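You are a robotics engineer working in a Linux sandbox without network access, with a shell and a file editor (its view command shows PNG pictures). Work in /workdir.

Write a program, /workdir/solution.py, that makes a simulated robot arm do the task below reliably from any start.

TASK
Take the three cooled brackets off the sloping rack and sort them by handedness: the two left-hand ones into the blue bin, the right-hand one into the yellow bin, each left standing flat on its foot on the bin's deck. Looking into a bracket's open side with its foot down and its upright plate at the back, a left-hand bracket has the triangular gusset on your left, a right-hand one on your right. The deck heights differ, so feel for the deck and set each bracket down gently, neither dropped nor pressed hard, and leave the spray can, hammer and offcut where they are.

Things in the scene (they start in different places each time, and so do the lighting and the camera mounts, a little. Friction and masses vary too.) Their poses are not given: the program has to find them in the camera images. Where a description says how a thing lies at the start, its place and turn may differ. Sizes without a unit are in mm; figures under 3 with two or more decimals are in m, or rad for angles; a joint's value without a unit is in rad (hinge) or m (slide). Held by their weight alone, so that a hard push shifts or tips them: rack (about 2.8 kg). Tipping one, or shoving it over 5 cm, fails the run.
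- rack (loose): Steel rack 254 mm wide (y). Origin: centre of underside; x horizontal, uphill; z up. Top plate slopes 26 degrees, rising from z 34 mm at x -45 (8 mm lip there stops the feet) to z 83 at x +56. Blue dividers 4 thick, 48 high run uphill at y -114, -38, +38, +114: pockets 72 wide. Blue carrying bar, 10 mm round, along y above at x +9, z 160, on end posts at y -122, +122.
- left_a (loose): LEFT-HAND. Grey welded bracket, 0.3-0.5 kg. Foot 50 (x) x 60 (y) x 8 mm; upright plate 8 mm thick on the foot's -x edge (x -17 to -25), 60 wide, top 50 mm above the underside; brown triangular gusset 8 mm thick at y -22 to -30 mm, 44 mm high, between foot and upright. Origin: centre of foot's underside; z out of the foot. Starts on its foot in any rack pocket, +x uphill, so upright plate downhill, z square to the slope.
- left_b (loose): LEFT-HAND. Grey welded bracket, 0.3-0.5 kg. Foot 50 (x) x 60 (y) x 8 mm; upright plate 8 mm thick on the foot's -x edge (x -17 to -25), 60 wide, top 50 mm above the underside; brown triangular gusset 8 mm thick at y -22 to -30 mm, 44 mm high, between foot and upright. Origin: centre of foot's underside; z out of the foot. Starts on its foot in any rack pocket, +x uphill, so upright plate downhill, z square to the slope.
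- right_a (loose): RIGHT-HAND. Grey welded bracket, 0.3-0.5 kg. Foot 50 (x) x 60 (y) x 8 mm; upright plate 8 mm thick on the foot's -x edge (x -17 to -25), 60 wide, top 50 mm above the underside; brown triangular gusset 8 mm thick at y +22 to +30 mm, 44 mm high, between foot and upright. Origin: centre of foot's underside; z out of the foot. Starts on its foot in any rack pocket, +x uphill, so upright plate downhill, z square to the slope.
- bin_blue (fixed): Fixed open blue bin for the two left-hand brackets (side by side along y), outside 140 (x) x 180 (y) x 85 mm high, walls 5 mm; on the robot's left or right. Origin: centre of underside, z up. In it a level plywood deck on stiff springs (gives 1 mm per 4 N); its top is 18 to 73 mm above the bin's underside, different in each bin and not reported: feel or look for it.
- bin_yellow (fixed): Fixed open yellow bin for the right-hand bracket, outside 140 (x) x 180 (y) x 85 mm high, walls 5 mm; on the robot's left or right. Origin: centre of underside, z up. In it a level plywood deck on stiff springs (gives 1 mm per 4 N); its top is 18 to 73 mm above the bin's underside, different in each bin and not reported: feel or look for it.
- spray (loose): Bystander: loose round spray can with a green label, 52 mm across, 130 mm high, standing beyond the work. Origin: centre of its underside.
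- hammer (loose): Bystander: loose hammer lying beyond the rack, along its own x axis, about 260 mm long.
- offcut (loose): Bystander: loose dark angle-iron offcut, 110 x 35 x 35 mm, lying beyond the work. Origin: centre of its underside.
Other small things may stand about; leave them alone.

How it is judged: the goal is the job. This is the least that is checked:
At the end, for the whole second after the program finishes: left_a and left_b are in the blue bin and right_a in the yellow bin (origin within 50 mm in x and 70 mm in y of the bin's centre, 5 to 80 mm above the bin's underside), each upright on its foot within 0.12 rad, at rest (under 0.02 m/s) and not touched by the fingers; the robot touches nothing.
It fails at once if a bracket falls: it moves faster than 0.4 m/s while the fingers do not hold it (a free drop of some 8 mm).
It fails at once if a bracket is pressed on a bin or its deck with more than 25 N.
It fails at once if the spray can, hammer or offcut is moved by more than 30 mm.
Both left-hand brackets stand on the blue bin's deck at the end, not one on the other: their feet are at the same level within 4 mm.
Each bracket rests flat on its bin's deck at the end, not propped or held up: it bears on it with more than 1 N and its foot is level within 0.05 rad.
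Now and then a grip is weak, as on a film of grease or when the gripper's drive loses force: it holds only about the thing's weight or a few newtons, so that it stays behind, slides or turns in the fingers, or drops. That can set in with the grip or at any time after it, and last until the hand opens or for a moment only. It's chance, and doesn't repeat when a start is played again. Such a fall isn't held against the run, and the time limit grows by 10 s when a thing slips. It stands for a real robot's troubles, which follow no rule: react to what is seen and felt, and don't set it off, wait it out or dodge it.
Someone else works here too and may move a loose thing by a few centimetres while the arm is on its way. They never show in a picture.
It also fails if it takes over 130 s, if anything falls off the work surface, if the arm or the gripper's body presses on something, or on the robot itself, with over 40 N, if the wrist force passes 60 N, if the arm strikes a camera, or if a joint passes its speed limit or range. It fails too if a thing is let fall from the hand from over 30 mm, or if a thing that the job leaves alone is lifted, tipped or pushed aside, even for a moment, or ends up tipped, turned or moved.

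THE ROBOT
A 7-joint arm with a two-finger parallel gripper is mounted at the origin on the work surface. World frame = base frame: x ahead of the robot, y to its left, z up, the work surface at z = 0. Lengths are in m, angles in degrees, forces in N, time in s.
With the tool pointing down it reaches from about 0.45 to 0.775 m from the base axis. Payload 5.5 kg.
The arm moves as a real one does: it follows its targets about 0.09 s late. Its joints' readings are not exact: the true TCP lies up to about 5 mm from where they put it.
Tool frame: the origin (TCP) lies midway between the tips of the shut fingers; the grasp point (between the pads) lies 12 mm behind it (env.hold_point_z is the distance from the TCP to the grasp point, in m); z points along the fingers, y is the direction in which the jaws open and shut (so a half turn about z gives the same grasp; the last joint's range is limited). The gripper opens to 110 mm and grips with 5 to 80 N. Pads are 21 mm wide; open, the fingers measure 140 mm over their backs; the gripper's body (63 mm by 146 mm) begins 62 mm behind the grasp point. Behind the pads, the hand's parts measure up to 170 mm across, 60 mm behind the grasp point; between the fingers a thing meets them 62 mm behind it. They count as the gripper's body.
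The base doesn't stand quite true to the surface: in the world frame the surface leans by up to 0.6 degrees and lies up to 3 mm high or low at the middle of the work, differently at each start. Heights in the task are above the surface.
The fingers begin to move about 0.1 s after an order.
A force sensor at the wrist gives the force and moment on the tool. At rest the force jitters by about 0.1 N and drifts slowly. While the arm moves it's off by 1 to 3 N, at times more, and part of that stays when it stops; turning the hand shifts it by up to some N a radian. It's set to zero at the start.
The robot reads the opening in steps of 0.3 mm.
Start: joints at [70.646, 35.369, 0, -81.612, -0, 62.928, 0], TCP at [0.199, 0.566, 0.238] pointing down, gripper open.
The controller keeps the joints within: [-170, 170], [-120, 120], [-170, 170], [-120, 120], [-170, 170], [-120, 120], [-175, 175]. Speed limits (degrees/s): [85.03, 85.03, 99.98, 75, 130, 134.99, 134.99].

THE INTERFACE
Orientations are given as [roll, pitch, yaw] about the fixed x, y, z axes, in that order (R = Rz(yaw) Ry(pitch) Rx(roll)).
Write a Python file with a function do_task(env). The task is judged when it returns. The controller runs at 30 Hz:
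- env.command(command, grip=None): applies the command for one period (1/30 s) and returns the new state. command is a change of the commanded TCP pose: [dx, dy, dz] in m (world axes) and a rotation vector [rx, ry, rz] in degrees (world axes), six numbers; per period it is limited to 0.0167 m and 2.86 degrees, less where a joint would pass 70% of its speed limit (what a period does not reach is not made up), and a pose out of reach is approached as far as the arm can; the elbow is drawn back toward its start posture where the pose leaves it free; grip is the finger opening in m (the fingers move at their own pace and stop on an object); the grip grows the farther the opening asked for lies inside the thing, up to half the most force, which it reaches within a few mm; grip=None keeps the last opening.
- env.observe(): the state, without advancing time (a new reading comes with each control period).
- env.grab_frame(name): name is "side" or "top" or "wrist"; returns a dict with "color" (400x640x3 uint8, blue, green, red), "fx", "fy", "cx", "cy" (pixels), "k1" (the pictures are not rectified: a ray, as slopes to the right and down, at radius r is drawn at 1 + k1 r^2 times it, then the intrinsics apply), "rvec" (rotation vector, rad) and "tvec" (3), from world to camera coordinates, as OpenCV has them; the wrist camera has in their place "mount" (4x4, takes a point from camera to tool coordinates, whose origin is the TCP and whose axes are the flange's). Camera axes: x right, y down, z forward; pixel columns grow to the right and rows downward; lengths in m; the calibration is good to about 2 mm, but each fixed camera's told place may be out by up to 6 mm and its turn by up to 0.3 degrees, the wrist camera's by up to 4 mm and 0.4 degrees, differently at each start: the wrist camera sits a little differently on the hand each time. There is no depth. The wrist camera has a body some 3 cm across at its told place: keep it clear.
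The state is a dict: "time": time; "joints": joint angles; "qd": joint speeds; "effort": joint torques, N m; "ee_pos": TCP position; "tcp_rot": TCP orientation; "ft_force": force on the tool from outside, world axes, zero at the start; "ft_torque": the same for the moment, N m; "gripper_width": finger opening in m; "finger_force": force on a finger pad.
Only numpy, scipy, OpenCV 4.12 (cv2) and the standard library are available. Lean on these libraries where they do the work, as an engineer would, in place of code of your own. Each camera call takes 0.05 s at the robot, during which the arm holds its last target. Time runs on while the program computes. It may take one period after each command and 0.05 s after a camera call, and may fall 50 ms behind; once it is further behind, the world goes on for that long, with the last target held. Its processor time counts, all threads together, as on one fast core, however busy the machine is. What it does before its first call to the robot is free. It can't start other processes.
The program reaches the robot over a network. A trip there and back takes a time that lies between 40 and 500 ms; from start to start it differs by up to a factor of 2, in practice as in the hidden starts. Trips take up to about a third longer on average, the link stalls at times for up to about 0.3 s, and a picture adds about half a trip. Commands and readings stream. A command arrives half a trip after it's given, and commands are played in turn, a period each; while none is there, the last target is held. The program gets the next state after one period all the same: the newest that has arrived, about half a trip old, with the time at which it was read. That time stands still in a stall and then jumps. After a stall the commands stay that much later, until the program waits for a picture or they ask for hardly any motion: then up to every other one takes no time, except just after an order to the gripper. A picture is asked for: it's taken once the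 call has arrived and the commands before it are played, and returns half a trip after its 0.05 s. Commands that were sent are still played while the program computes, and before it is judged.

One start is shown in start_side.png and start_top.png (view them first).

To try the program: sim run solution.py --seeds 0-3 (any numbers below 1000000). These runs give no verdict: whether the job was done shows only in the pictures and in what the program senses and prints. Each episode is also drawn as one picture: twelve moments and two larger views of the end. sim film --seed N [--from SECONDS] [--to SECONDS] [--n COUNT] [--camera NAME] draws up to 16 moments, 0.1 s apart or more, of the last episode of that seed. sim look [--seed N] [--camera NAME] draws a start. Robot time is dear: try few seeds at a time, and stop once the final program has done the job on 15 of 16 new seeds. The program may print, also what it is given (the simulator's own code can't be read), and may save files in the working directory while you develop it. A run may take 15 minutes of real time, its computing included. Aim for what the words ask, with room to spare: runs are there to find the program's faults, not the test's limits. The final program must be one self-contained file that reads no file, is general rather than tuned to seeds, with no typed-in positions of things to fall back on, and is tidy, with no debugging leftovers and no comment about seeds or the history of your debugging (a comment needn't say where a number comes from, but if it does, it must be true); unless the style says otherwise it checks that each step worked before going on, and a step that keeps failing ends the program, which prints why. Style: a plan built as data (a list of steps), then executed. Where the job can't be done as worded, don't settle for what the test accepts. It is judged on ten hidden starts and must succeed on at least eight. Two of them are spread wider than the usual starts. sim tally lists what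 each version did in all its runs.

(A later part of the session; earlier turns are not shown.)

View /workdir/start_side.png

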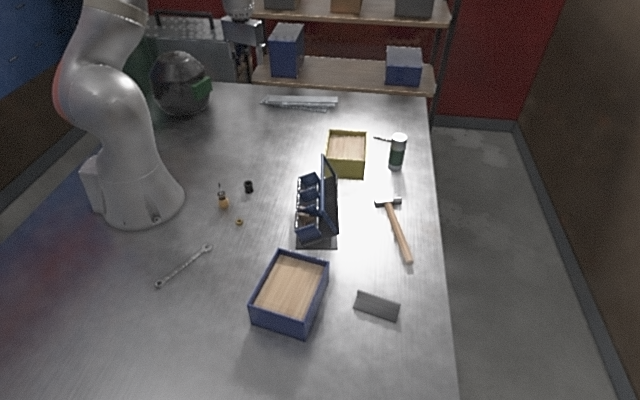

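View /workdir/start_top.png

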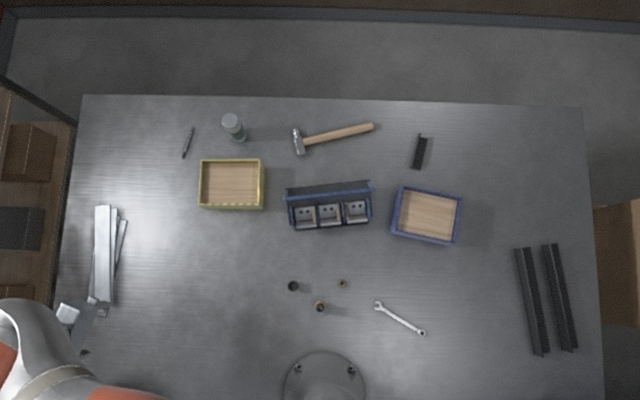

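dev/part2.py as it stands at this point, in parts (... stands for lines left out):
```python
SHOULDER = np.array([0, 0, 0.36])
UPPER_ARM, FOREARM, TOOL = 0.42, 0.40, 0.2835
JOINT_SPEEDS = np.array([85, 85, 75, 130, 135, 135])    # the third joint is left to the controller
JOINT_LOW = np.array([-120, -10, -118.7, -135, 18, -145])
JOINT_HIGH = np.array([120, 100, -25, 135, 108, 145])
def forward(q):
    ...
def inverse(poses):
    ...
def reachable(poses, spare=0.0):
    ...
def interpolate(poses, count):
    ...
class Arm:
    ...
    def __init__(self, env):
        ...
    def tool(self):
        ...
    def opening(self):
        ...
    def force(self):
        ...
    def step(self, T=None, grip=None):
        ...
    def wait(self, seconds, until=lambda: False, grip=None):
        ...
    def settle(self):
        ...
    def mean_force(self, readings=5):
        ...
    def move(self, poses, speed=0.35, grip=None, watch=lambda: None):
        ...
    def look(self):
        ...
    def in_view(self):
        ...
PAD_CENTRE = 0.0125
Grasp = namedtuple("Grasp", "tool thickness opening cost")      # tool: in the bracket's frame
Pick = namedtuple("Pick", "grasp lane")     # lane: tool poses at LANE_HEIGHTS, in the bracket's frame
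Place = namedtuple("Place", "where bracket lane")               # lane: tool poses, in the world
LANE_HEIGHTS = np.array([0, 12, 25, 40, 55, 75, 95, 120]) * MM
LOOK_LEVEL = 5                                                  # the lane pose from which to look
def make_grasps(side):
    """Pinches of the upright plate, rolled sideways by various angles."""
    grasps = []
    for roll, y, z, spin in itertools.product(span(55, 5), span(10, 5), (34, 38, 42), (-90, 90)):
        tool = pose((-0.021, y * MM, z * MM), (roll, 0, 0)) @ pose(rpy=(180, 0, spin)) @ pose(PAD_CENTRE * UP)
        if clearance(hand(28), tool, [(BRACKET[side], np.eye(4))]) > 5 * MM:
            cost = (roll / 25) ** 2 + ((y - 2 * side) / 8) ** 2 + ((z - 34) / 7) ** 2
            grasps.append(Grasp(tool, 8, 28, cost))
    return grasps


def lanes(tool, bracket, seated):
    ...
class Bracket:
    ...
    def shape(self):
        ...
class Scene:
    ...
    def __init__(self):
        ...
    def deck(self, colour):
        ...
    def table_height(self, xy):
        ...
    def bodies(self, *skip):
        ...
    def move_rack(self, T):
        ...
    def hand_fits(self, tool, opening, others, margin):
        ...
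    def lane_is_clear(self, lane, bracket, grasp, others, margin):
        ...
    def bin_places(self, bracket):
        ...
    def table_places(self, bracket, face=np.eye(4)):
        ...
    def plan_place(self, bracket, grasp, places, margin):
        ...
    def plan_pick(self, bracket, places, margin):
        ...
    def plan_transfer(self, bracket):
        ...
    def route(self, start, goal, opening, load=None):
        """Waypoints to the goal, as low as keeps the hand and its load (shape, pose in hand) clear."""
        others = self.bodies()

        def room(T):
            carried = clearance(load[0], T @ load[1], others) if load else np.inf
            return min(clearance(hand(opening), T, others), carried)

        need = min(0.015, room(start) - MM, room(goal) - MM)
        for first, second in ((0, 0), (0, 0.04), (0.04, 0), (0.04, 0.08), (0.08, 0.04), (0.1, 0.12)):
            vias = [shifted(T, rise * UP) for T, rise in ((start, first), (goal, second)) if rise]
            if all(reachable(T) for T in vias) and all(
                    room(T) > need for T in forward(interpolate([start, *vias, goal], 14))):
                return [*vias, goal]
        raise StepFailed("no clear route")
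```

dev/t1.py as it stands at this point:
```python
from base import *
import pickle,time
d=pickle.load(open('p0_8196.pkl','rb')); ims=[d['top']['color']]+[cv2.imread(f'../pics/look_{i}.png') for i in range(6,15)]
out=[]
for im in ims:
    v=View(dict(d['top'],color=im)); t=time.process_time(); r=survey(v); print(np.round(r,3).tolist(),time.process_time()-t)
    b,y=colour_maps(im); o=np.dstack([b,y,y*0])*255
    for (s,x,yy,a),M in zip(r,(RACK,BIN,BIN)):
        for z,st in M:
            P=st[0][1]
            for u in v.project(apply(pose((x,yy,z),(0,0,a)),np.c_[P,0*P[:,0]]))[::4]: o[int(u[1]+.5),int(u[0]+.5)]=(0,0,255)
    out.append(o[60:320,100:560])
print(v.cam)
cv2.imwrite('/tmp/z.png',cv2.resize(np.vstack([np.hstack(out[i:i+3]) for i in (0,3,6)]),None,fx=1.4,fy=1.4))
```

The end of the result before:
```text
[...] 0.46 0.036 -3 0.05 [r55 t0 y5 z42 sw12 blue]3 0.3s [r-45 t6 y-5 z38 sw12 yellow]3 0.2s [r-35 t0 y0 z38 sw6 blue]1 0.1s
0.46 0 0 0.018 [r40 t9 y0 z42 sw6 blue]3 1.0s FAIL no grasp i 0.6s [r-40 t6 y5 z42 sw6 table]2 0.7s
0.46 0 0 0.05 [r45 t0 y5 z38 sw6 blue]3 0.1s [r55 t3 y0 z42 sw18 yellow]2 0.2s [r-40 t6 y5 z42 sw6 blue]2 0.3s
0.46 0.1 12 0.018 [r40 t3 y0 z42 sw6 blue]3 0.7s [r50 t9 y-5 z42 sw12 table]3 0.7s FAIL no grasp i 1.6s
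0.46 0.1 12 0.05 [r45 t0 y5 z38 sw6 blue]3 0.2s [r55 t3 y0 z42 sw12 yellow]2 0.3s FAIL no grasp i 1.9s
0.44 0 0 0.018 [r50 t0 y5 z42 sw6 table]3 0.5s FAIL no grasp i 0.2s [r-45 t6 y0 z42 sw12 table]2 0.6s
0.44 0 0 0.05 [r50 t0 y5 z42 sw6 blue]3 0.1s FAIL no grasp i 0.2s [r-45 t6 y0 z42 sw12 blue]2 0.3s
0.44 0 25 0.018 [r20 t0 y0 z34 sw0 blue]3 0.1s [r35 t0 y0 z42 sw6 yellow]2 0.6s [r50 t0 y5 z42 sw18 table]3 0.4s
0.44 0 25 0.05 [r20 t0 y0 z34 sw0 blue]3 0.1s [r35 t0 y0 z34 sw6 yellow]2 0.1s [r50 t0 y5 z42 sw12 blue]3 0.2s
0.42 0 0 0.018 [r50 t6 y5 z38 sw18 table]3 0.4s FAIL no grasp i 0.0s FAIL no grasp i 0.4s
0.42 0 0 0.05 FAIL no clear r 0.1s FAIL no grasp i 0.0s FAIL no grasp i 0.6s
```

```bash
cd /workdir/dev && python3 - <<'E'
s=open('part2.py').read()
old=s[s.index("        for first, second in ((0, 0), (0, 0.04)"):s.index('        raise StepFailed("no clear route")')]
new='''        ends = inverse(np.array([start, goal]))
        middle = forward(ends.mean(0)[None] - [[0, raised, 0, 0, 0, 0] for raised in (6, 12, 20)])
        above_start, above_goal = ([shifted(T, rise * UP) for rise in (0.03, 0.07)] for T in (start, goal))
        choices = itertools.product([None, *above_start], [None, *middle], [None, *above_goal])
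        for vias in sorted(([T for T in choice if T is not None] for choice in choices), key=len):
            if all(reachable(T) for T in vias) and all(
                    room(T) > need for T in forward(interpolate([start, *vias, goal], 24 // (len(vias) + 1)))):
                return [*vias, goal]
'''
s=s.replace(old,new)
s=s.replace("-118.7","-119.3").replace(", 0.3)",", 0.5)").replace("span(55, 5), span(10, 5), (34, 38, 42)","span(65, 5), span(10, 5), (34, 38, 42, 45)")
s=s.replace("+ ((z - 34) / 7) ** 2","+ ((z - 34) / 7) ** 2 + 3 * (z > 42)")
open('part2.py','w').write(s)
E
cat > part3.py <<'E'


# ---------------------------------------------------------------------------------- steps

OPEN = 0.11
DECK_STIFFNESS = 4 / MM         # N/m
TABLE_STIFFNESS = 15 / MM
TOUCH_FORCE, MOST_FORCE = 5.0, 13.0


class Job:
    """The actions that the plan's steps name.  Each raises StepFailed if it did not work."""

    def __init__(self, env):
        self.scene = Scene()
        self.env, self.arm = env, Arm(env)
        self.pick = self.place = self.grasp = None
        self.touch_depth = 0.0

    def log(self, message):
        print(f"{self.arm.state['time']:6.1f} s  {message}")

    # Looking around

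    def survey(self):
        """Find the bins, the rack, the can and free table in the fixed cameras' pictures."""
        scene = self.scene
        top, side = (View(self.env.grab_frame(name)) for name in ("top", "side"))
        paint = paint_maps(top)
        for colour in BIN:
            scene.bins[colour], score = match_pattern(top, paint[colour], BIN_PATTERN, span(45, 5))
            if score < 0.05:
                raise StepFailed(f"no {colour} bin in the overhead picture")
        scene.rack = self.rack_from_above(top)

        green = cv2.blur(sample(paint_maps(side)["green"], side.project(FLOOR_PLAN + 0.06 * UP)), (9, 9))
        green[FLOOR_PLAN[..., 0] < 0.55] = 0
        if green.max() > 0.1:
            scene.bystanders = [(CAN, pose(FLOOR_PLAN.reshape(-1, 3)[green.argmax()]))]

        table = sample(top.features(0.7) - top.features(4.0), top.project(FLOOR_PLAN))
        busy = cv2.dilate(norm(table, axis=2), cv2.getStructuringElement(cv2.MORPH_ELLIPSE, (39, 39)))
        spots, busy = FLOOR_PLAN[::8, ::8, :2].reshape(-1, 2), busy[::8, ::8].ravel()
        usable = (norm(spots, axis=1) > 0.42) & (norm(spots, axis=1) < 0.7) & (abs(spots[:, 1]) < 0.58)
        scene.free_spots = list(spots[usable & (busy < 0.09)])

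    def rack_from_above(self, top):
        blue = paint_maps(top)["blue"]
        blank(blue, top, self.scene.bins["blue"], 0.08, 0.1, RIM)
        T, score = match_pattern(top, blue, RACK_PATTERN, span(60, 4))
        if score < 0.08:
            raise StepFailed("no rack in the overhead picture")
        return T

    def calibrate(self):
        """Correct the wrist camera's told mount by where the fingers appear."""
        arm, sightings = self.arm, []
        for opening in (OPEN, 0.04):
            arm.wait(1.5, lambda: abs(arm.opening - opening) < 2 * MM, grip=opening)
            frame = arm.look().frame
            sightings.append((View(frame, frame["mount"]), fingers(round(arm.opening / MM)),
                              [(HOUSING, np.eye(4))]))
        error, score = locate(sightings, np.eye(4), grid(span(6, 1.2), span(6, 1.2), span(6, 2)),
                              1.5, (3, 3, 3, 0.2, 0.2, 0.2), starts=2)
        if score < 0.35:
            raise StepFailed("the fingers are not where the wrist camera should see them")
        arm.mount_error = inv(error)

    def look_from(self, T):
        """A wrist picture, hand open and pointing down, from T or a little farther out."""
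        arm = self.arm
        outward = np.r_[T[:2, 3], 0] / norm(T[:2, 3])
        for step in np.arange(0, 0.2, 0.01):
            for goal in (shifted(T, step * outward), shifted(T, -step * outward)):
                if reachable(goal, 2):
                    path = self.scene.route(arm.target, goal, round(arm.opening / MM))
                    arm.move(path, watch=lambda: None)
                    arm.wait(1, grip=OPEN, until=lambda: True)
                    return arm.look()
        raise StepFailed("no viewpoint within reach")

    def look_into_bin(self, colour):
        T = self.scene.bins[colour]
        aside = 0.025 - 0.05 * np.sign(T[1, 3])
        return self.look_from(T @ pose((-0.035, aside, 0.21), (180, 0, 180)))

    def inspect_bin(self, colour):
        """Fit a bin closely and see how high its deck is."""
        scene = self.scene
        view = self.look_into_bin(colour)
        T, hand_parts = scene.bins[colour], self.arm.in_view()
        T, score = locate([(view, BIN[colour], hand_parts + [(DECK, T @ pose(0.06 * UP))])], T,
                          grid(span(20, 4), span(20, 4), span(6, 6), rz=span(6, 3)),
                          3.0, (10, 10, 6, 0.4, 0.4, 5), starts=3)
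        if score < 0.4:
            raise StepFailed(f"the {colour} bin does not match its picture")
        scene.bins[colour] = T
        others = hand_parts + [(BIN[colour], T)]
        _, height = max((Outline(view, DECK, T @ pose(z * UP), others, 100).scores((T @ pose(z * UP))[None], 1.5)[0], z)
                        for z in np.arange(0.014, 0.079, 0.003))
        deck, score = refine([(view, DECK, others)], T @ pose(height * UP), (0.3, 0.3, 4, 0.05, 0.05, 0.1))
        if score < 0.15:
            raise StepFailed(f"cannot make out the {colour} bin's deck")
        scene.decks[colour] = (inv(T) @ deck)[2, 3]
        self.log(f"{colour} bin: deck {scene.decks[colour] / MM:.0f} mm high")

    def track_rack(self, view):
        """Fit the rack, which may have been moved, to a wrist picture."""
        scene = self.scene
        others = self.arm.in_view() + [(b.shape, b.pose) for b in scene.brackets if b.where == "rack"]
        freedom = (20, 20, 5, 0.4, 0.4, 5)
        T, score = locate([(view, RACK, others)], scene.rack,
                          grid(span(9, 3), span(9, 3), span(4, 4), rz=span(3, 1.5)), 2.5, freedom)
        if score < 0.55:
            T, score = max((T, score), locate(
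                [(view, RACK, self.arm.in_view())], scene.rack,
                grid(span(60, 4), span(60, 4), rz=span(15, 3)), 4.0, freedom, starts=4), key=lambda fit: fit[1])
        if score < 0.4:
            raise StepFailed("the rack does not match its picture")
        scene.move_rack(T)

    def fit_seated(self, view, side, pocket):
        others = self.arm.in_view() + [(RACK, self.scene.rack)]
        return locate([(view, BRACKET[side], others)], self.scene.rack @ pocket,
                      grid((0, 2), span(6, 1.5)), 1.5, (1, 4, 0.7, 0.5, 0.5, 1))

    def look_at_rack(self):
        view = self.look_from(self.scene.rack @ pose((-0.06, 0.025, 0.23), (180, 0, 180)))
        self.track_rack(view)
        return view

    def inspect_rack(self):
        """Tell each bracket's handedness."""
        view = self.look_at_rack()
        fits = [{side: self.fit_seated(view, side, pocket) for side in BRACKET} for pocket in POCKETS]
        rightness = np.array([fit[RIGHT][1] - fit[LEFT][1] for fit in fits])
        if np.diff(np.sort(rightness))[-1] < 0.1:
            raise StepFailed("cannot tell which bracket is the right-hand one")
        for n, (bracket, fit) in enumerate(zip(self.scene.brackets, fits)):
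            bracket.side = RIGHT if n == rightness.argmax() else LEFT
            bracket.pose, bracket.where = fit[bracket.side][0], "rack"
            self.log(f"{bracket.name} is {'right' if bracket.side == RIGHT else 'left'}-hand")

    # Moving a bracket

    def approach(self, bracket):
        """Bring the hand over the bracket, and look again until the bracket is where it was expected."""
        arm, scene = self.arm, self.scene
        for _ in range(3):
            self.pick, self.place = scene.plan_transfer(bracket)
            expected, opening = bracket.pose, self.pick.grasp.opening
            lane = expected @ self.pick.lane
            vias = scene.route(arm.target, lane[-1], max(opening, round(arm.opening / MM)))
            arm.move([*vias, *lane[LOOK_LEVEL:-1][::-1]], grip=opening * MM)
            view = arm.look()
            if bracket.where == "rack":
                self.track_rack(view)
            freedom = (1, 1, 0.7, 0.5, 0.5, 0.7) if bracket.where == "rack" else (4, 4, 2, 0.5, 0.5, 3)
            bracket.pose, score = refine([(view, bracket.shape, arm.in_view() + scene.bodies(bracket))],
                                         bracket.pose, freedom)
            if score < 0.25:
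                raise StepFailed("it is not where it was")
            lane = bracket.pose @ self.pick.lane
            if distance(expected, bracket.pose) < 0.01 and reachable(lane).all():
                return
            self.log(f"{bracket.name} is {distance(expected, bracket.pose) / MM:.0f} mm from where it was")
        raise StepFailed("it keeps moving")

    def grip(self, bracket):
        arm, grasp = self.arm, self.pick.grasp
        lane = bracket.pose @ self.pick.lane[:LOOK_LEVEL + 1]
        free = arm.force

        def feel_for_knocks():
            if norm(arm.force - free) > 12:
                raise StepFailed("the hand met something on the way down")

        try:
            arm.move(lane[-2::-1], speed=0.07, watch=feel_for_knocks)
            arm.wait(2, lambda: feel_for_knocks() or arm.state["finger_force"] > 25, grip=0.0)
            arm.wait(0.1)
            if abs(arm.opening / MM - grasp.thickness - 1) > 4:
                raise StepFailed(f"the fingers closed to {arm.opening / MM:.0f} mm")
            if arm.state["finger_force"] < 15:
                raise StepFailed("the grip is weak")
        except StepFailed:
            arm.wait(0.3, grip=grasp.opening * MM)
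            arm.move([T for T in lane if T[2, 3] > arm.target[2, 3]] or lane[-1:], speed=0.1)
            raise
        self.grasp, self.origin, bracket.where = grasp, bracket.where, "hand"

    def keep_hold(self, bracket):
        """Follow a held bracket, and notice when it is gone."""
        if self.arm.opening / MM < self.grasp.thickness - 4:
            bracket.where = "unknown"
            raise StepFailed("it slipped out of the fingers")
        bracket.pose = self.arm.tool @ inv(self.grasp.tool)

    def lift(self, bracket):
        self.arm.move((bracket.pose @ self.pick.lane)[1:], speed=0.12, watch=lambda: self.keep_hold(bracket))

    def see_in_hand(self, bracket):
        """Measure how the bracket sits in the fingers; returns how far it has turned there."""
        arm = self.arm
        view = arm.look()
        self.keep_hold(bracket)
        sighting = [(view, bracket.shape, arm.in_view())]
        pads = arm.tool @ pose(-PAD_CENTRE * UP)
        held = inv(pads) @ bracket.pose
        freedom = (1, 5, 5, 5, 1, 1)
        near = inv(held) @ grid(x=span(6, 2), z=span(8, 2), ry=span(4, 4)) @ held
        T, score = locate(sighting, bracket.pose, near, 2.0, freedom)
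        if score < 0.5:
            far = inv(held) @ grid(x=span(21, 3), z=np.arange(-6, 30, 3), ry=span(70, 5)) @ held
            T, score = max((T, score), locate(sighting, bracket.pose, far, 3.0, freedom, starts=4),
                           key=lambda fit: fit[1])
        if score < 0.25:
            raise StepFailed("cannot make it out in the fingers")
        turned = norm(turn(bracket.pose, T))
        self.grasp, bracket.pose = self.grasp._replace(tool=inv(T) @ arm.tool), T
        return turned

    def carry(self, bracket):
        """Take the bracket over its place, choosing the place again for how it now sits in the hand."""
        arm, scene = self.arm, self.scene
        for _ in range(3):
            load = (bracket.shape, inv(self.grasp.tool))
            arm.move(scene.route(arm.target, self.place.lane[-1], self.grasp.thickness, load),
                     speed=0.25, watch=lambda: self.keep_hold(bracket))
            self.see_in_hand(bracket)
            places = [self.place[:2]] + scene.bin_places(bracket) + scene.table_places(bracket)
            place = scene.plan_place(bracket, self.grasp, places, 3 * MM)
            if place is None:
                raise StepFailed("nowhere to set it down")
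            self.place = place
            if distance(place.lane[-1], arm.target) < 0.015 and norm(turn(place.lane[-1], arm.target)) < 8:
                return
        raise StepFailed("it keeps shifting in the fingers")

    def tool_over_place(self, height):
        return shifted(self.place.bracket @ self.grasp.tool, height * UP)

    def lower(self, bracket):
        """Stop a little above the surface and make sure that the bracket is still level."""
        arm = self.arm
        heights = np.linspace(self.place.lane[-1][2, 3] - self.place.lane[0][2, 3], 0.012, 4)
        arm.move([self.tool_over_place(h) for h in heights], speed=0.08, watch=lambda: self.keep_hold(bracket))
        if self.see_in_hand(bracket) > 5:
            arm.move([shifted(arm.target, (heights[0] - 0.012) * UP)], speed=0.08,
                     watch=lambda: self.keep_hold(bracket))
            raise StepFailed("it turned in the fingers")

    def set_down(self, bracket):
        """Feel for the surface.  The target is never led farther below the last reported
        position than would press with MOST_FORCE, however late the readings are."""
        arm = self.arm
        stiffness = TABLE_STIFFNESS if self.place.where == "table" else DECK_STIFFNESS
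        free = arm.mean_force()[2]
        expected = self.tool_over_place(0)[2, 3]
        recent = [0.0] * 3
        for _ in range(12 * RATE):
            recent = recent[1:] + [arm.force[2] - free]
            height = arm.tool[2, 3]
            if min(recent) > TOUCH_FORCE or height < expected - 0.012:
                break
            lead = (MOST_FORCE - max(max(recent), 0)) / stiffness
            drop = np.clip(arm.target[2, 3] - (height - lead), 0, 0.012 / RATE)
            arm.step(shifted(arm.target, -drop * UP))
            self.keep_hold(bracket)
        arm.settle()
        borne = arm.mean_force(3)[2] - free
        if borne < 2:
            arm.move([self.place.lane[-1]], speed=0.08, watch=lambda: self.keep_hold(bracket))
            raise StepFailed("felt no surface under it")
        error = arm.tool[2, 3] + borne / stiffness - expected
        self.log(f"{bracket.name} set down with {borne:.0f} N, {error / MM:+.1f} mm from the expected height")
        arm.move([shifted(arm.target, max(borne - TOUCH_FORCE, 0) / stiffness * UP)])

    def release(self, bracket):
        arm, opening = self.arm, self.grasp.opening * MM
        for width in np.linspace(self.grasp.thickness * MM, opening, 12):
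            arm.step(grip=width)
        bracket.pose, bracket.where = self.place.bracket, self.place.where
        arm.wait(0.2)
        rise = max(self.place.lane[-1][2, 3] - arm.target[2, 3], 0.055)
        arm.move([shifted(arm.target, h * UP) for h in np.linspace(0, rise, 4)[1:]], speed=0.12)
        if arm.opening < opening - 4 * MM:
            raise StepFailed("the fingers did not open")

    def verify(self, bracket):
        """Check that the bracket stands where it was put."""
        scene = self.scene
        if bracket.where == "table":
            return transfer_steps(bracket)
        view = self.look_into_bin(bracket.where)
        T, score = locate([(view, bracket.shape, self.arm.in_view() + scene.bodies(bracket))], bracket.pose,
                          grid(span(8, 2), span(8, 2), rz=span(6, 3)), 1.5, (5, 5, 3, 1, 1, 5), starts=2)
        if score < 0.4:
            raise StepFailed("it does not stand where it was put")
        bracket.pose = T
        self.log(f"{bracket.name} stands in the {bracket.where} bin")

    def find(self, bracket):
        self.arm.wait(0.3, grip=0.04)
        self.arm.move([shifted(self.arm.target, 0.06 * UP)])
        self.look_from(pose((*bracket.pose[:2, 3] - (0.03, -0.025), 0.23), (180, 0, 180)))
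        view = self.look_at_rack()
        taken = [b.pose for b in self.scene.brackets if b is not bracket and b.where == "rack"]
        T, score = max((self.fit_seated(view, bracket.side, pocket) for pocket in POCKETS
                        if all(distance(self.scene.rack @ pocket, T) > 0.03 for T in taken)), key=lambda fit: fit[1])
        if score < 0.45:
            raise StepFailed("cannot find it")
        bracket.pose, bracket.where = T, "rack"


# ----------------------------------------------------------------------------------- plan

Step = namedtuple("Step", "action subject", defaults=[None])
TRANSFER = ["approach", "grip", "lift", "carry", "lower", "set_down", "release", "verify"]
MOST_FAILURES = 3       # of one step


def transfer_steps(bracket, first="approach"):
    return [Step(action, bracket) for action in TRANSFER[TRANSFER.index(first):]]


def build_plan(scene):
    plan = [Step("survey"), Step("calibrate"), Step("inspect_bins"), Step("inspect_rack")]
    for pocket in (0, 2, 1):    # the middle one is easiest to reach once its neighbours are gone
        plan += transfer_steps(scene.brackets[pocket])
    return plan


def recovery(step, rest):
    """The plan that follows a failed step."""
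    bracket = step.subject
    if not isinstance(bracket, Bracket):
        return [step] + rest
    rest = [later for later in rest if later.subject is not bracket]
    if bracket.where == "hand":
        return transfer_steps(bracket, "carry") + rest
    return [Step("find", bracket)] + transfer_steps(bracket) + rest


def execute(job, plan):
    failures = Counter()
    while plan:
        step, plan = plan[0], plan[1:]
        try:
            action = getattr(job, step.action)
            plan = ((action() if step.subject is None else action(step.subject)) or []) + plan
        except StepFailed as reason:
            job.log(f"{step.action} {getattr(step.subject, 'name', step.subject or '')} failed: {reason}")
            failures[step] += 1
            if failures[step] == MOST_FAILURES:
                job.log("giving up: this step keeps failing")
                return
            plan = recovery(step, plan)
    job.log("all three brackets are sorted")


def do_task(env):
    cv2.setNumThreads(1)
    job = Job(env)
    execute(job, build_plan(job.scene))
E
python3 - <<'E'
s=open('part3.py').read()
s=s.replace('''    def inspect_bin(self, colour):''','''    def inspect_bins(self):
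        """Adds a step for each bin, the nearer first."""
        bins = self.scene.bins
        return [Step("inspect_bin", colour) for colour in sorted(bins, key=lambda c: distance(bins[c], self.arm.tool))]

    def inspect_bin(self, colour):''')
s=s.replace('''                    path = self.scene.route(arm.target, goal, round(arm.opening / MM))
                    arm.move(path, watch=lambda: None)
                    arm.wait(1, grip=OPEN, until=lambda: True)
''','''                    arm.move(self.scene.route(arm.target, goal, round(OPEN / MM)), grip=OPEN)
''')
open('part3.py','w').write(s)
E
cat > hooks.py <<'E'


# ---- development logging
import pickle, os, traceback
REC = dict(states=[], fits=[], frames=[], marks=[])
class Spy:
    def __init__(s, env): s.env = env
    def observe(s): return s.env.observe()
    def command(s, c, grip=None):
        st = s.env.command(c, grip=grip); REC['states'].append((st, grip, np.array(c))); return st
    def grab_frame(s, n):
        f = s.env.grab_frame(n); REC['frames'].append((n, f, s.env.observe(), REC['marks'][-1][1])); return f
def _show(T): return np.round(np.r_[T[:3,3]*1e3, Rotation.from_matrix(T[:3,:3]).as_euler('xyz',degrees=True)],1).tolist()
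NAMES = {id(RACK):'rack', id(DECK):'deck', id(BRACKET[-1]):'L', id(BRACKET[1]):'R', id(BIN['blue']):'blue', id(BIN['yellow']):'yellow'}
_depth=[0]
def _wrap(fn):
    def g(sight, T, *a, **k):
        _depth[0]+=1
        r = fn(sight, T, *a, **k); _depth[0]-=1
        if _depth[0]==0: REC['fits'].append((len(REC['frames'])-1, sight[0][0].camera, NAMES.get(id(sight[0][1]),'fingers'), T, r[0], r[1], REC['marks'][-1][1]))
        return r
    return g
locate=_wrap(locate); refine=_wrap(refine)
def _mark(name):
    fn=getattr(Job,name)
    def g(self,*a):
        REC['marks'].append((self.arm.state['time'],name,len(REC['states'])))
        r=fn(self,*a)
        if name=='survey': print('rack',_show(self.scene.rack),'bins',{c:_show(T) for c,T in self.scene.bins.items()},'can',[_show(T)[:2] for _,T in self.scene.bystanders],'spots',len(self.scene.free_spots))
        if name=='approach':
            g_=self.pick.grasp.tool; print('   grasp roll %.0f tip %.0f'%(np.degrees(np.arctan2(g_[1,2],-g_[2,2])),norm(turn(g_,self.pick.lane[0]))),((g_@pose(-PAD_CENTRE*UP))[:3,3]*1e3).round(),self.place.where)
        REC.setdefault('scenes',[]).append((name,len(REC['frames']),dict(rack=self.scene.rack,bins=dict(self.scene.bins),decks=dict(self.scene.decks),mount=self.arm.mount_error,spots=self.scene.free_spots,br=[(b.side,b.pose,b.where) for b in self.scene.brackets])))
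        return r
    setattr(Job,name,g)
for _n in TRANSFER+['survey','calibrate','inspect_bin','inspect_rack','find']: _mark(_n)
_do=do_task
def do_task(env):
    try: _do(Spy(env))
    finally:
        n=len([f for f in os.listdir('/workdir/dev/rec')]); name='/workdir/dev/rec/%03d_%d.pkl'%(n,int(REC['frames'][0][1]['tvec'][0]*1e6)%10000)
        pickle.dump(REC,open(name,'wb')); print(name)
E
mkdir -p rec
cat > mk.sh <<'E'
cd /workdir/dev; cat part1.py part2.py part3.py > ../solution.py; cat ../solution.py hooks.py $1 > logged.py
E
cat > an.py <<'E'
import sys,glob,pickle
exec(open('/workdir/solution.py').read())
np.set_printoptions(suppress=True,linewidth=200)
def load(n): return pickle.load(open(glob.glob('/workdir/dev/rec/%03d_*'%int(n))[0],'rb'))
def show(T): return np.r_[T[:3,3]*1e3,Rotation.from_matrix(T[:3,:3]).as_euler('xyz',degrees=True)].round(1)
SH={'rack':RACK,'deck':DECK,'L':BRACKET[-1],'R':BRACKET[1],**BIN}
def tcp(s): return pose(s['ee_pos'],s['tcp_rot'])
def overlay(v,items,k=1.5,occ=[]):
    o=cv2.resize(v.frame['color'],None,fx=k,fy=k,interpolation=cv2.INTER_CUBIC)
    for m,T in items:
        ol=Outline(v,m,T,occ,1000)
        for u,p in zip(v.project(ol.points,T),ol.painted): cv2.circle(o,tuple(np.rint((u+.5)*k-.5).astype(int).tolist()),1 if k>1.9 else 0,(0,255,0) if p else (0,0,255),-1)
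    return o
def sheet(ims,cols,path='/tmp/z.png'):
    ims=list(ims); ims+=[ims[0]*0]*(-len(ims)%cols); cv2.imwrite(path,np.vstack([np.hstack(ims[i:i+cols]) for i in range(0,len(ims),cols)]))
def pics(r,idx,k=1):
    out=[]
    for i in idx:
        n,f,s,m=r['frames'][i]; fs=[x for x in r['fits'] if x[0]==i and x[2]!='fingers']
        o=overlay(View(f,fs[0][1]),[(SH[x[2]],x[4]) for x in fs if x[5]>.3 or len(fs)<3],k,[(HOUSING,tcp(s))]) if fs else cv2.resize(f['color'],None,fx=k,fy=k)
        cv2.putText(o,f"{i} {m} "+' '.join('%.2f'%x[5] for x in fs),(5,o.shape[0]-10),0,.55,(0,255,255),1); out.append(o)
    return out
def forces(r):
    M=r['marks']+[(0,'',len(r['states']))]
    for (t,n,a),(_,_,b) in zip(M,M[1:]):
        S=[s for s,_,_ in r['states'][a:b]]
        if S:
            F=np.array([s['ft_force'] for s in S]); print('%6.1f %-12s Fmax %5.1f Fend %s w %.1f ff %.1f q4min %.1f |q3| %.0f q6min %.0f |q7| %.0f'%(t,n,norm(F,axis=1).max(),F[-1].round(1),S[-1]['gripper_width']*1e3,S[-1]['finger_force'],min(s['joints'][3] for s in S),max(abs(s['joints'][2]) for s in S),min(s['joints'][5] for s in S),max(abs(s['joints'][6]) for s in S)))
if __name__=='__main__':
    r=load(sys.argv[1]); forces(r)
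    for i,c,n,T0,T,s,m in r['fits']: print(i,m,n,round(s,2),show(inv(T0)@T))
    idx=eval(sys.argv[2]) if len(sys.argv)>2 else range(4,len(r['frames']))
    sheet(pics(r,idx,1 if len(idx)>6 else 1.5),3 if len(idx)>6 else 2)
E
sh mk.sh; cd ..; sim run dev/logged.py --seeds 0; python3 dev/an.py 0
```

View /tmp/z.png

```text
seed 0: ran (72.1 s, 0.62 s of it while the program computed)
  peaks (forces smoothed over 0.04 s; joint_speed as a share of its limit): {'wrist_N': 8.71, 'joint_speed': 0.52}
  printed:
    rack [504.0, 12.0, 0.0, 0.0, 0.0, -28.0] bins {'blue': [564.0, -400.0, 0.0, 0.0, 0.0, 5.0], 'yellow': [424.0, 316.0, 0.0, 0.0, 0.0, -10.0]} can [[740.0, 308.0]] spots 124
       6.2 s  yellow bin: deck 71 mm high
       9.4 s  blue bin: deck 73 mm high
      11.9 s  bracket 1 is left-hand
      11.9 s  bracket 2 is right-hand
      11.9 s  bracket 3 is left-hand
       grasp roll -35 tip 0 [-21.   0.  38.] blue
      27.4 s  bracket 1 set down with 11 N, +1.4 mm from the expected height
      32.0 s  bracket 1 stands in the blue bin
       grasp roll -5 tip 0 [-21.   0.  34.] blue
      47.1 s  bracket 3 set down with 11 N, -0.9 mm from the expected height
      51.7 s  bracket 3 stands in the blue bin
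       grasp roll -20 tip 0 [-21.   0.  34.] yellow
      66.0 s  bracket 2 set down with 12 N, +0.2 mm from the expected height
      70.5 s  bracket 2 stands in the yellow bin
      70.5 s  all three brackets are sorted
    /workdir/dev/rec/000_7865.pkl
seed 0 drawn, picture: /workdir/pics/film_17_0.png
1 run
   0.0 calibrate    Fmax   0.2 Fend [-0.  0. -0.] w 40.1 ff 0.0 q4min -81.6 |q3| 0 q6min 63 |q7| 0
   3.7 inspect_bin  Fmax   4.1 Fend [ 1.8 -2.8  0.8] w 109.9 ff 0.0 q4min -102.4 |q3| 17 q6min 53 |q7| 36
   6.2 inspect_bin  Fmax   4.2 Fend [ 1.5 -2.9 -0.1] w 109.9 ff 0.0 q4min -104.1 |q3| 16 q6min 52 |q7| 40
   9.4 inspect_rack Fmax   4.1 Fend [-1.4  0.5  0.7] w 109.9 ff 0.0 q4min -104.7 |q3| 8 q6min 54 |q7| 41
  11.9 approach     Fmax   2.9 Fend [-0.   0.4  0.3] w 28.1 ff 0.0 q4min -118.1 |q3| 6 q6min 53 |q7| 33
  14.7 grip         Fmax   4.9 Fend [-1.5  0.8  2.3] w 7.9 ff 40.0 q4min -118.3 |q3| 12 q6min 44 |q7| 11
  16.9 lift         Fmax   6.4 Fend [ 0.7 -0.2 -3.8] w 7.9 ff 40.0 q4min -118.3 |q3| 12 q6min 44 |q7| 11
  18.4 carry        Fmax   7.4 Fend [-0.7 -2.  -5.2] w 7.9 ff 40.0 q4min -118.2 |q3| 15 q6min 36 |q7| 92
  22.1 lower        Fmax   5.3 Fend [-0.7 -0.2 -4.8] w 7.9 ff 40.0 q4min -83.4 |q3| 16 q6min 31 |q7| 95
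  23.9 set_down     Fmax   8.0 Fend [-2.8  1.9  7.1] w 7.9 ff 40.0 q4min -83.3 |q3| 22 q6min 28 |q7| 97
  27.8 release      Fmax   7.9 Fend [-0.4 -0.9 -2.2] w 28.1 ff 0.0 q4min -83.3 |q3| 23 q6min 28 |q7| 98
  29.2 verify       Fmax   1.9 Fend [ 0.5  1.2 -1.1] w 109.9 ff 0.0 q4min -83.3 |q3| 23 q6min 29 |q7| 102
  32.0 approach     Fmax   4.8 Fend [-0.3 -0.3 -2.3] w 28.1 ff 0.0 q4min -117.5 |q3| 15 q6min 31 |q7| 45
  35.0 grip         Fmax   9.8 Fend [-2.   0.2  7. ] w 7.9 ff 40.0 q4min -118.4 |q3| 19 q6min 16 |q7| 5
  37.3 lift         Fmax   7.4 Fend [ 1.1 -0.1 -4.3] w 7.9 ff 40.0 q4min -118.3 |q3| 19 q6min 16 |q7| 5
  38.7 carry        Fmax   5.9 Fend [-0.9 -2.7 -4.4] w 7.9 ff 40.0 q4min -118.0 |q3| 15 q6min 28 |q7| 118
  42.2 lower        Fmax   4.6 Fend [-0.6  0.6 -4. ] w 7.9 ff 40.0 q4min -76.9 |q3| 2 q6min 51 |q7| 123
  44.0 set_down     Fmax   8.1 Fend [-2.8  0.9  7.4] w 7.9 ff 39.9 q4min -77.1 |q3| 2 q6min 49 |q7| 124
  47.6 release      Fmax   7.9 Fend [ 1.  -1.   0.4] w 28.1 ff 0.0 q4min -77.1 |q3| 2 q6min 49 |q7| 124
  49.0 verify       Fmax   2.0 Fend [ 0.  -0.1  0. ] w 109.9 ff 0.0 q4min -78.6 |q3| 16 q6min 51 |q7| 124
  51.7 approach     Fmax   5.6 Fend [-0.1  0.4 -2.8] w 28.1 ff 0.0 q4min -117.8 |q3| 14 q6min 43 |q7| 44
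  54.6 grip         Fmax  10.2 Fend [-3.   1.8  6.8] w 7.9 ff 40.0 q4min -118.2 |q3| 16 q6min 30 |q7| 8
  56.9 lift         Fmax   7.9 Fend [-0.6  0.7 -3.6] w 7.9 ff 40.0 q4min -118.2 |q3| 16 q6min 30 |q7| 7
  58.3 carry        Fmax   5.0 Fend [-0.1  1.  -4.4] w 7.9 ff 40.0 q4min -118.0 |q3| 15 q6min 41 |q7| 25
  60.7 lower        Fmax   5.0 Fend [ 0.4  0.  -4.2] w 7.9 ff 40.0 q4min -87.3 |q3| 2 q6min 65 |q7| 27
  62.5 set_down     Fmax   8.8 Fend [-2.  -1.1  8.4] w 7.9 ff 40.0 q4min -87.4 |q3| 4 q6min 62 |q7| 29
  66.4 release      Fmax   8.7 Fend [ 0.2  0.6 -1.3] w 28.1 ff 0.0 q4min -87.4 |q3| 5 q6min 62 |q7| 29
  67.9 verify       Fmax   2.0 Fend [ 0.8 -1.  -0. ] w 109.9 ff 0.0 q4min -102.1 |q3| 17 q6min 54 |q7| 32
3 calibrate fingers 0.75 [ 3.1 -2.6 -2.3 -0.   0.  -0.1]
4 inspect_bin yellow 0.86 [-9.2  5.   2.5  0.1  0.  -1.3]
4 inspect_bin deck 0.51 [ 0.2  0.1  0.4  0.  -0.   0. ]
5 inspect_bin blue 0.92 [ 2.9 -0.1 -2.5  0.2  0.   0.3]
5 inspect_bin deck 0.99 [ 0.  -0.1 -1.2 -0.  -0.  -0. ]
6 inspect_rack rack 0.73 [-7.   1.5  1.2  0.3  0.3  1.1]
6 inspect_rack L 0.68 [ 1.3  0.5  0.2  0.  -0.1 -0.1]
6 inspect_rack R 0.43 [ 2.8  1.  -0.2 -0.   0.   0.2]
6 inspect_rack L 0.43 [ 2.   0.7  0.  -0.  -0.1 -0.5]
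6 inspect_rack R 0.77 [ 1.2 -1.   0.3 -0.  -0.1  0. ]
6 inspect_rack L 0.75 [ 0.2  1.1 -0.1 -0.1  0.1 -0. ]
6 inspect_rack R 0.31 [ 0.2  2.8 -0.1 -0.1  0.   0. ]
7 approach rack 0.66 [ 0.4 -1.4  1.2  0.2  0.2 -0.4]
7 approach L 0.68 [-0.9  0.4 -0.2 -0.  -0.   0.1]
8 carry L 0.63 [-0.2 -2.  -1.5  0.4  0.2 -0.1]
9 lower L 0.65 [-0.   0.2  0.1  0.1  0.1 -0.1]
10 verify L 0.53 [ 1.2  4.   3.   0.1 -0.4 -0.2]
11 approach rack 0.81 [-1.6  0.1 -0.4  0.   0.2  0.1]
11 approach L 0.72 [ 0.1  0.3  0.1 -0.1 -0.1  0.1]
12 carry L 0.67 [-0.1 -2.1 -3.9  0.4 -0.2  0.2]
13 lower L 0.68 [ 0.   0.1  0.2 -0.1  0.1  0.1]
14 verify L 0.5 [-0.3  1.3 -1.1 -0.4 -0.1  0.2]
15 approach rack 0.67 [0.5 0.2 0.2 0.1 0.1 0.4]
15 approach R 0.76 [-1.   0.6 -0.  -0.1 -0.1 -0.1]
16 carry R 0.58 [-0.3 -1.9 -2.7 -0.1  0.1  0.1]
17 lower R 0.52 [-0.  -0.4 -0.3  0.  -0.1 -0.1]
18 verify R 0.58 [ 0.8  0.6  2.4 -0.2 -0.6 -0.5]
```

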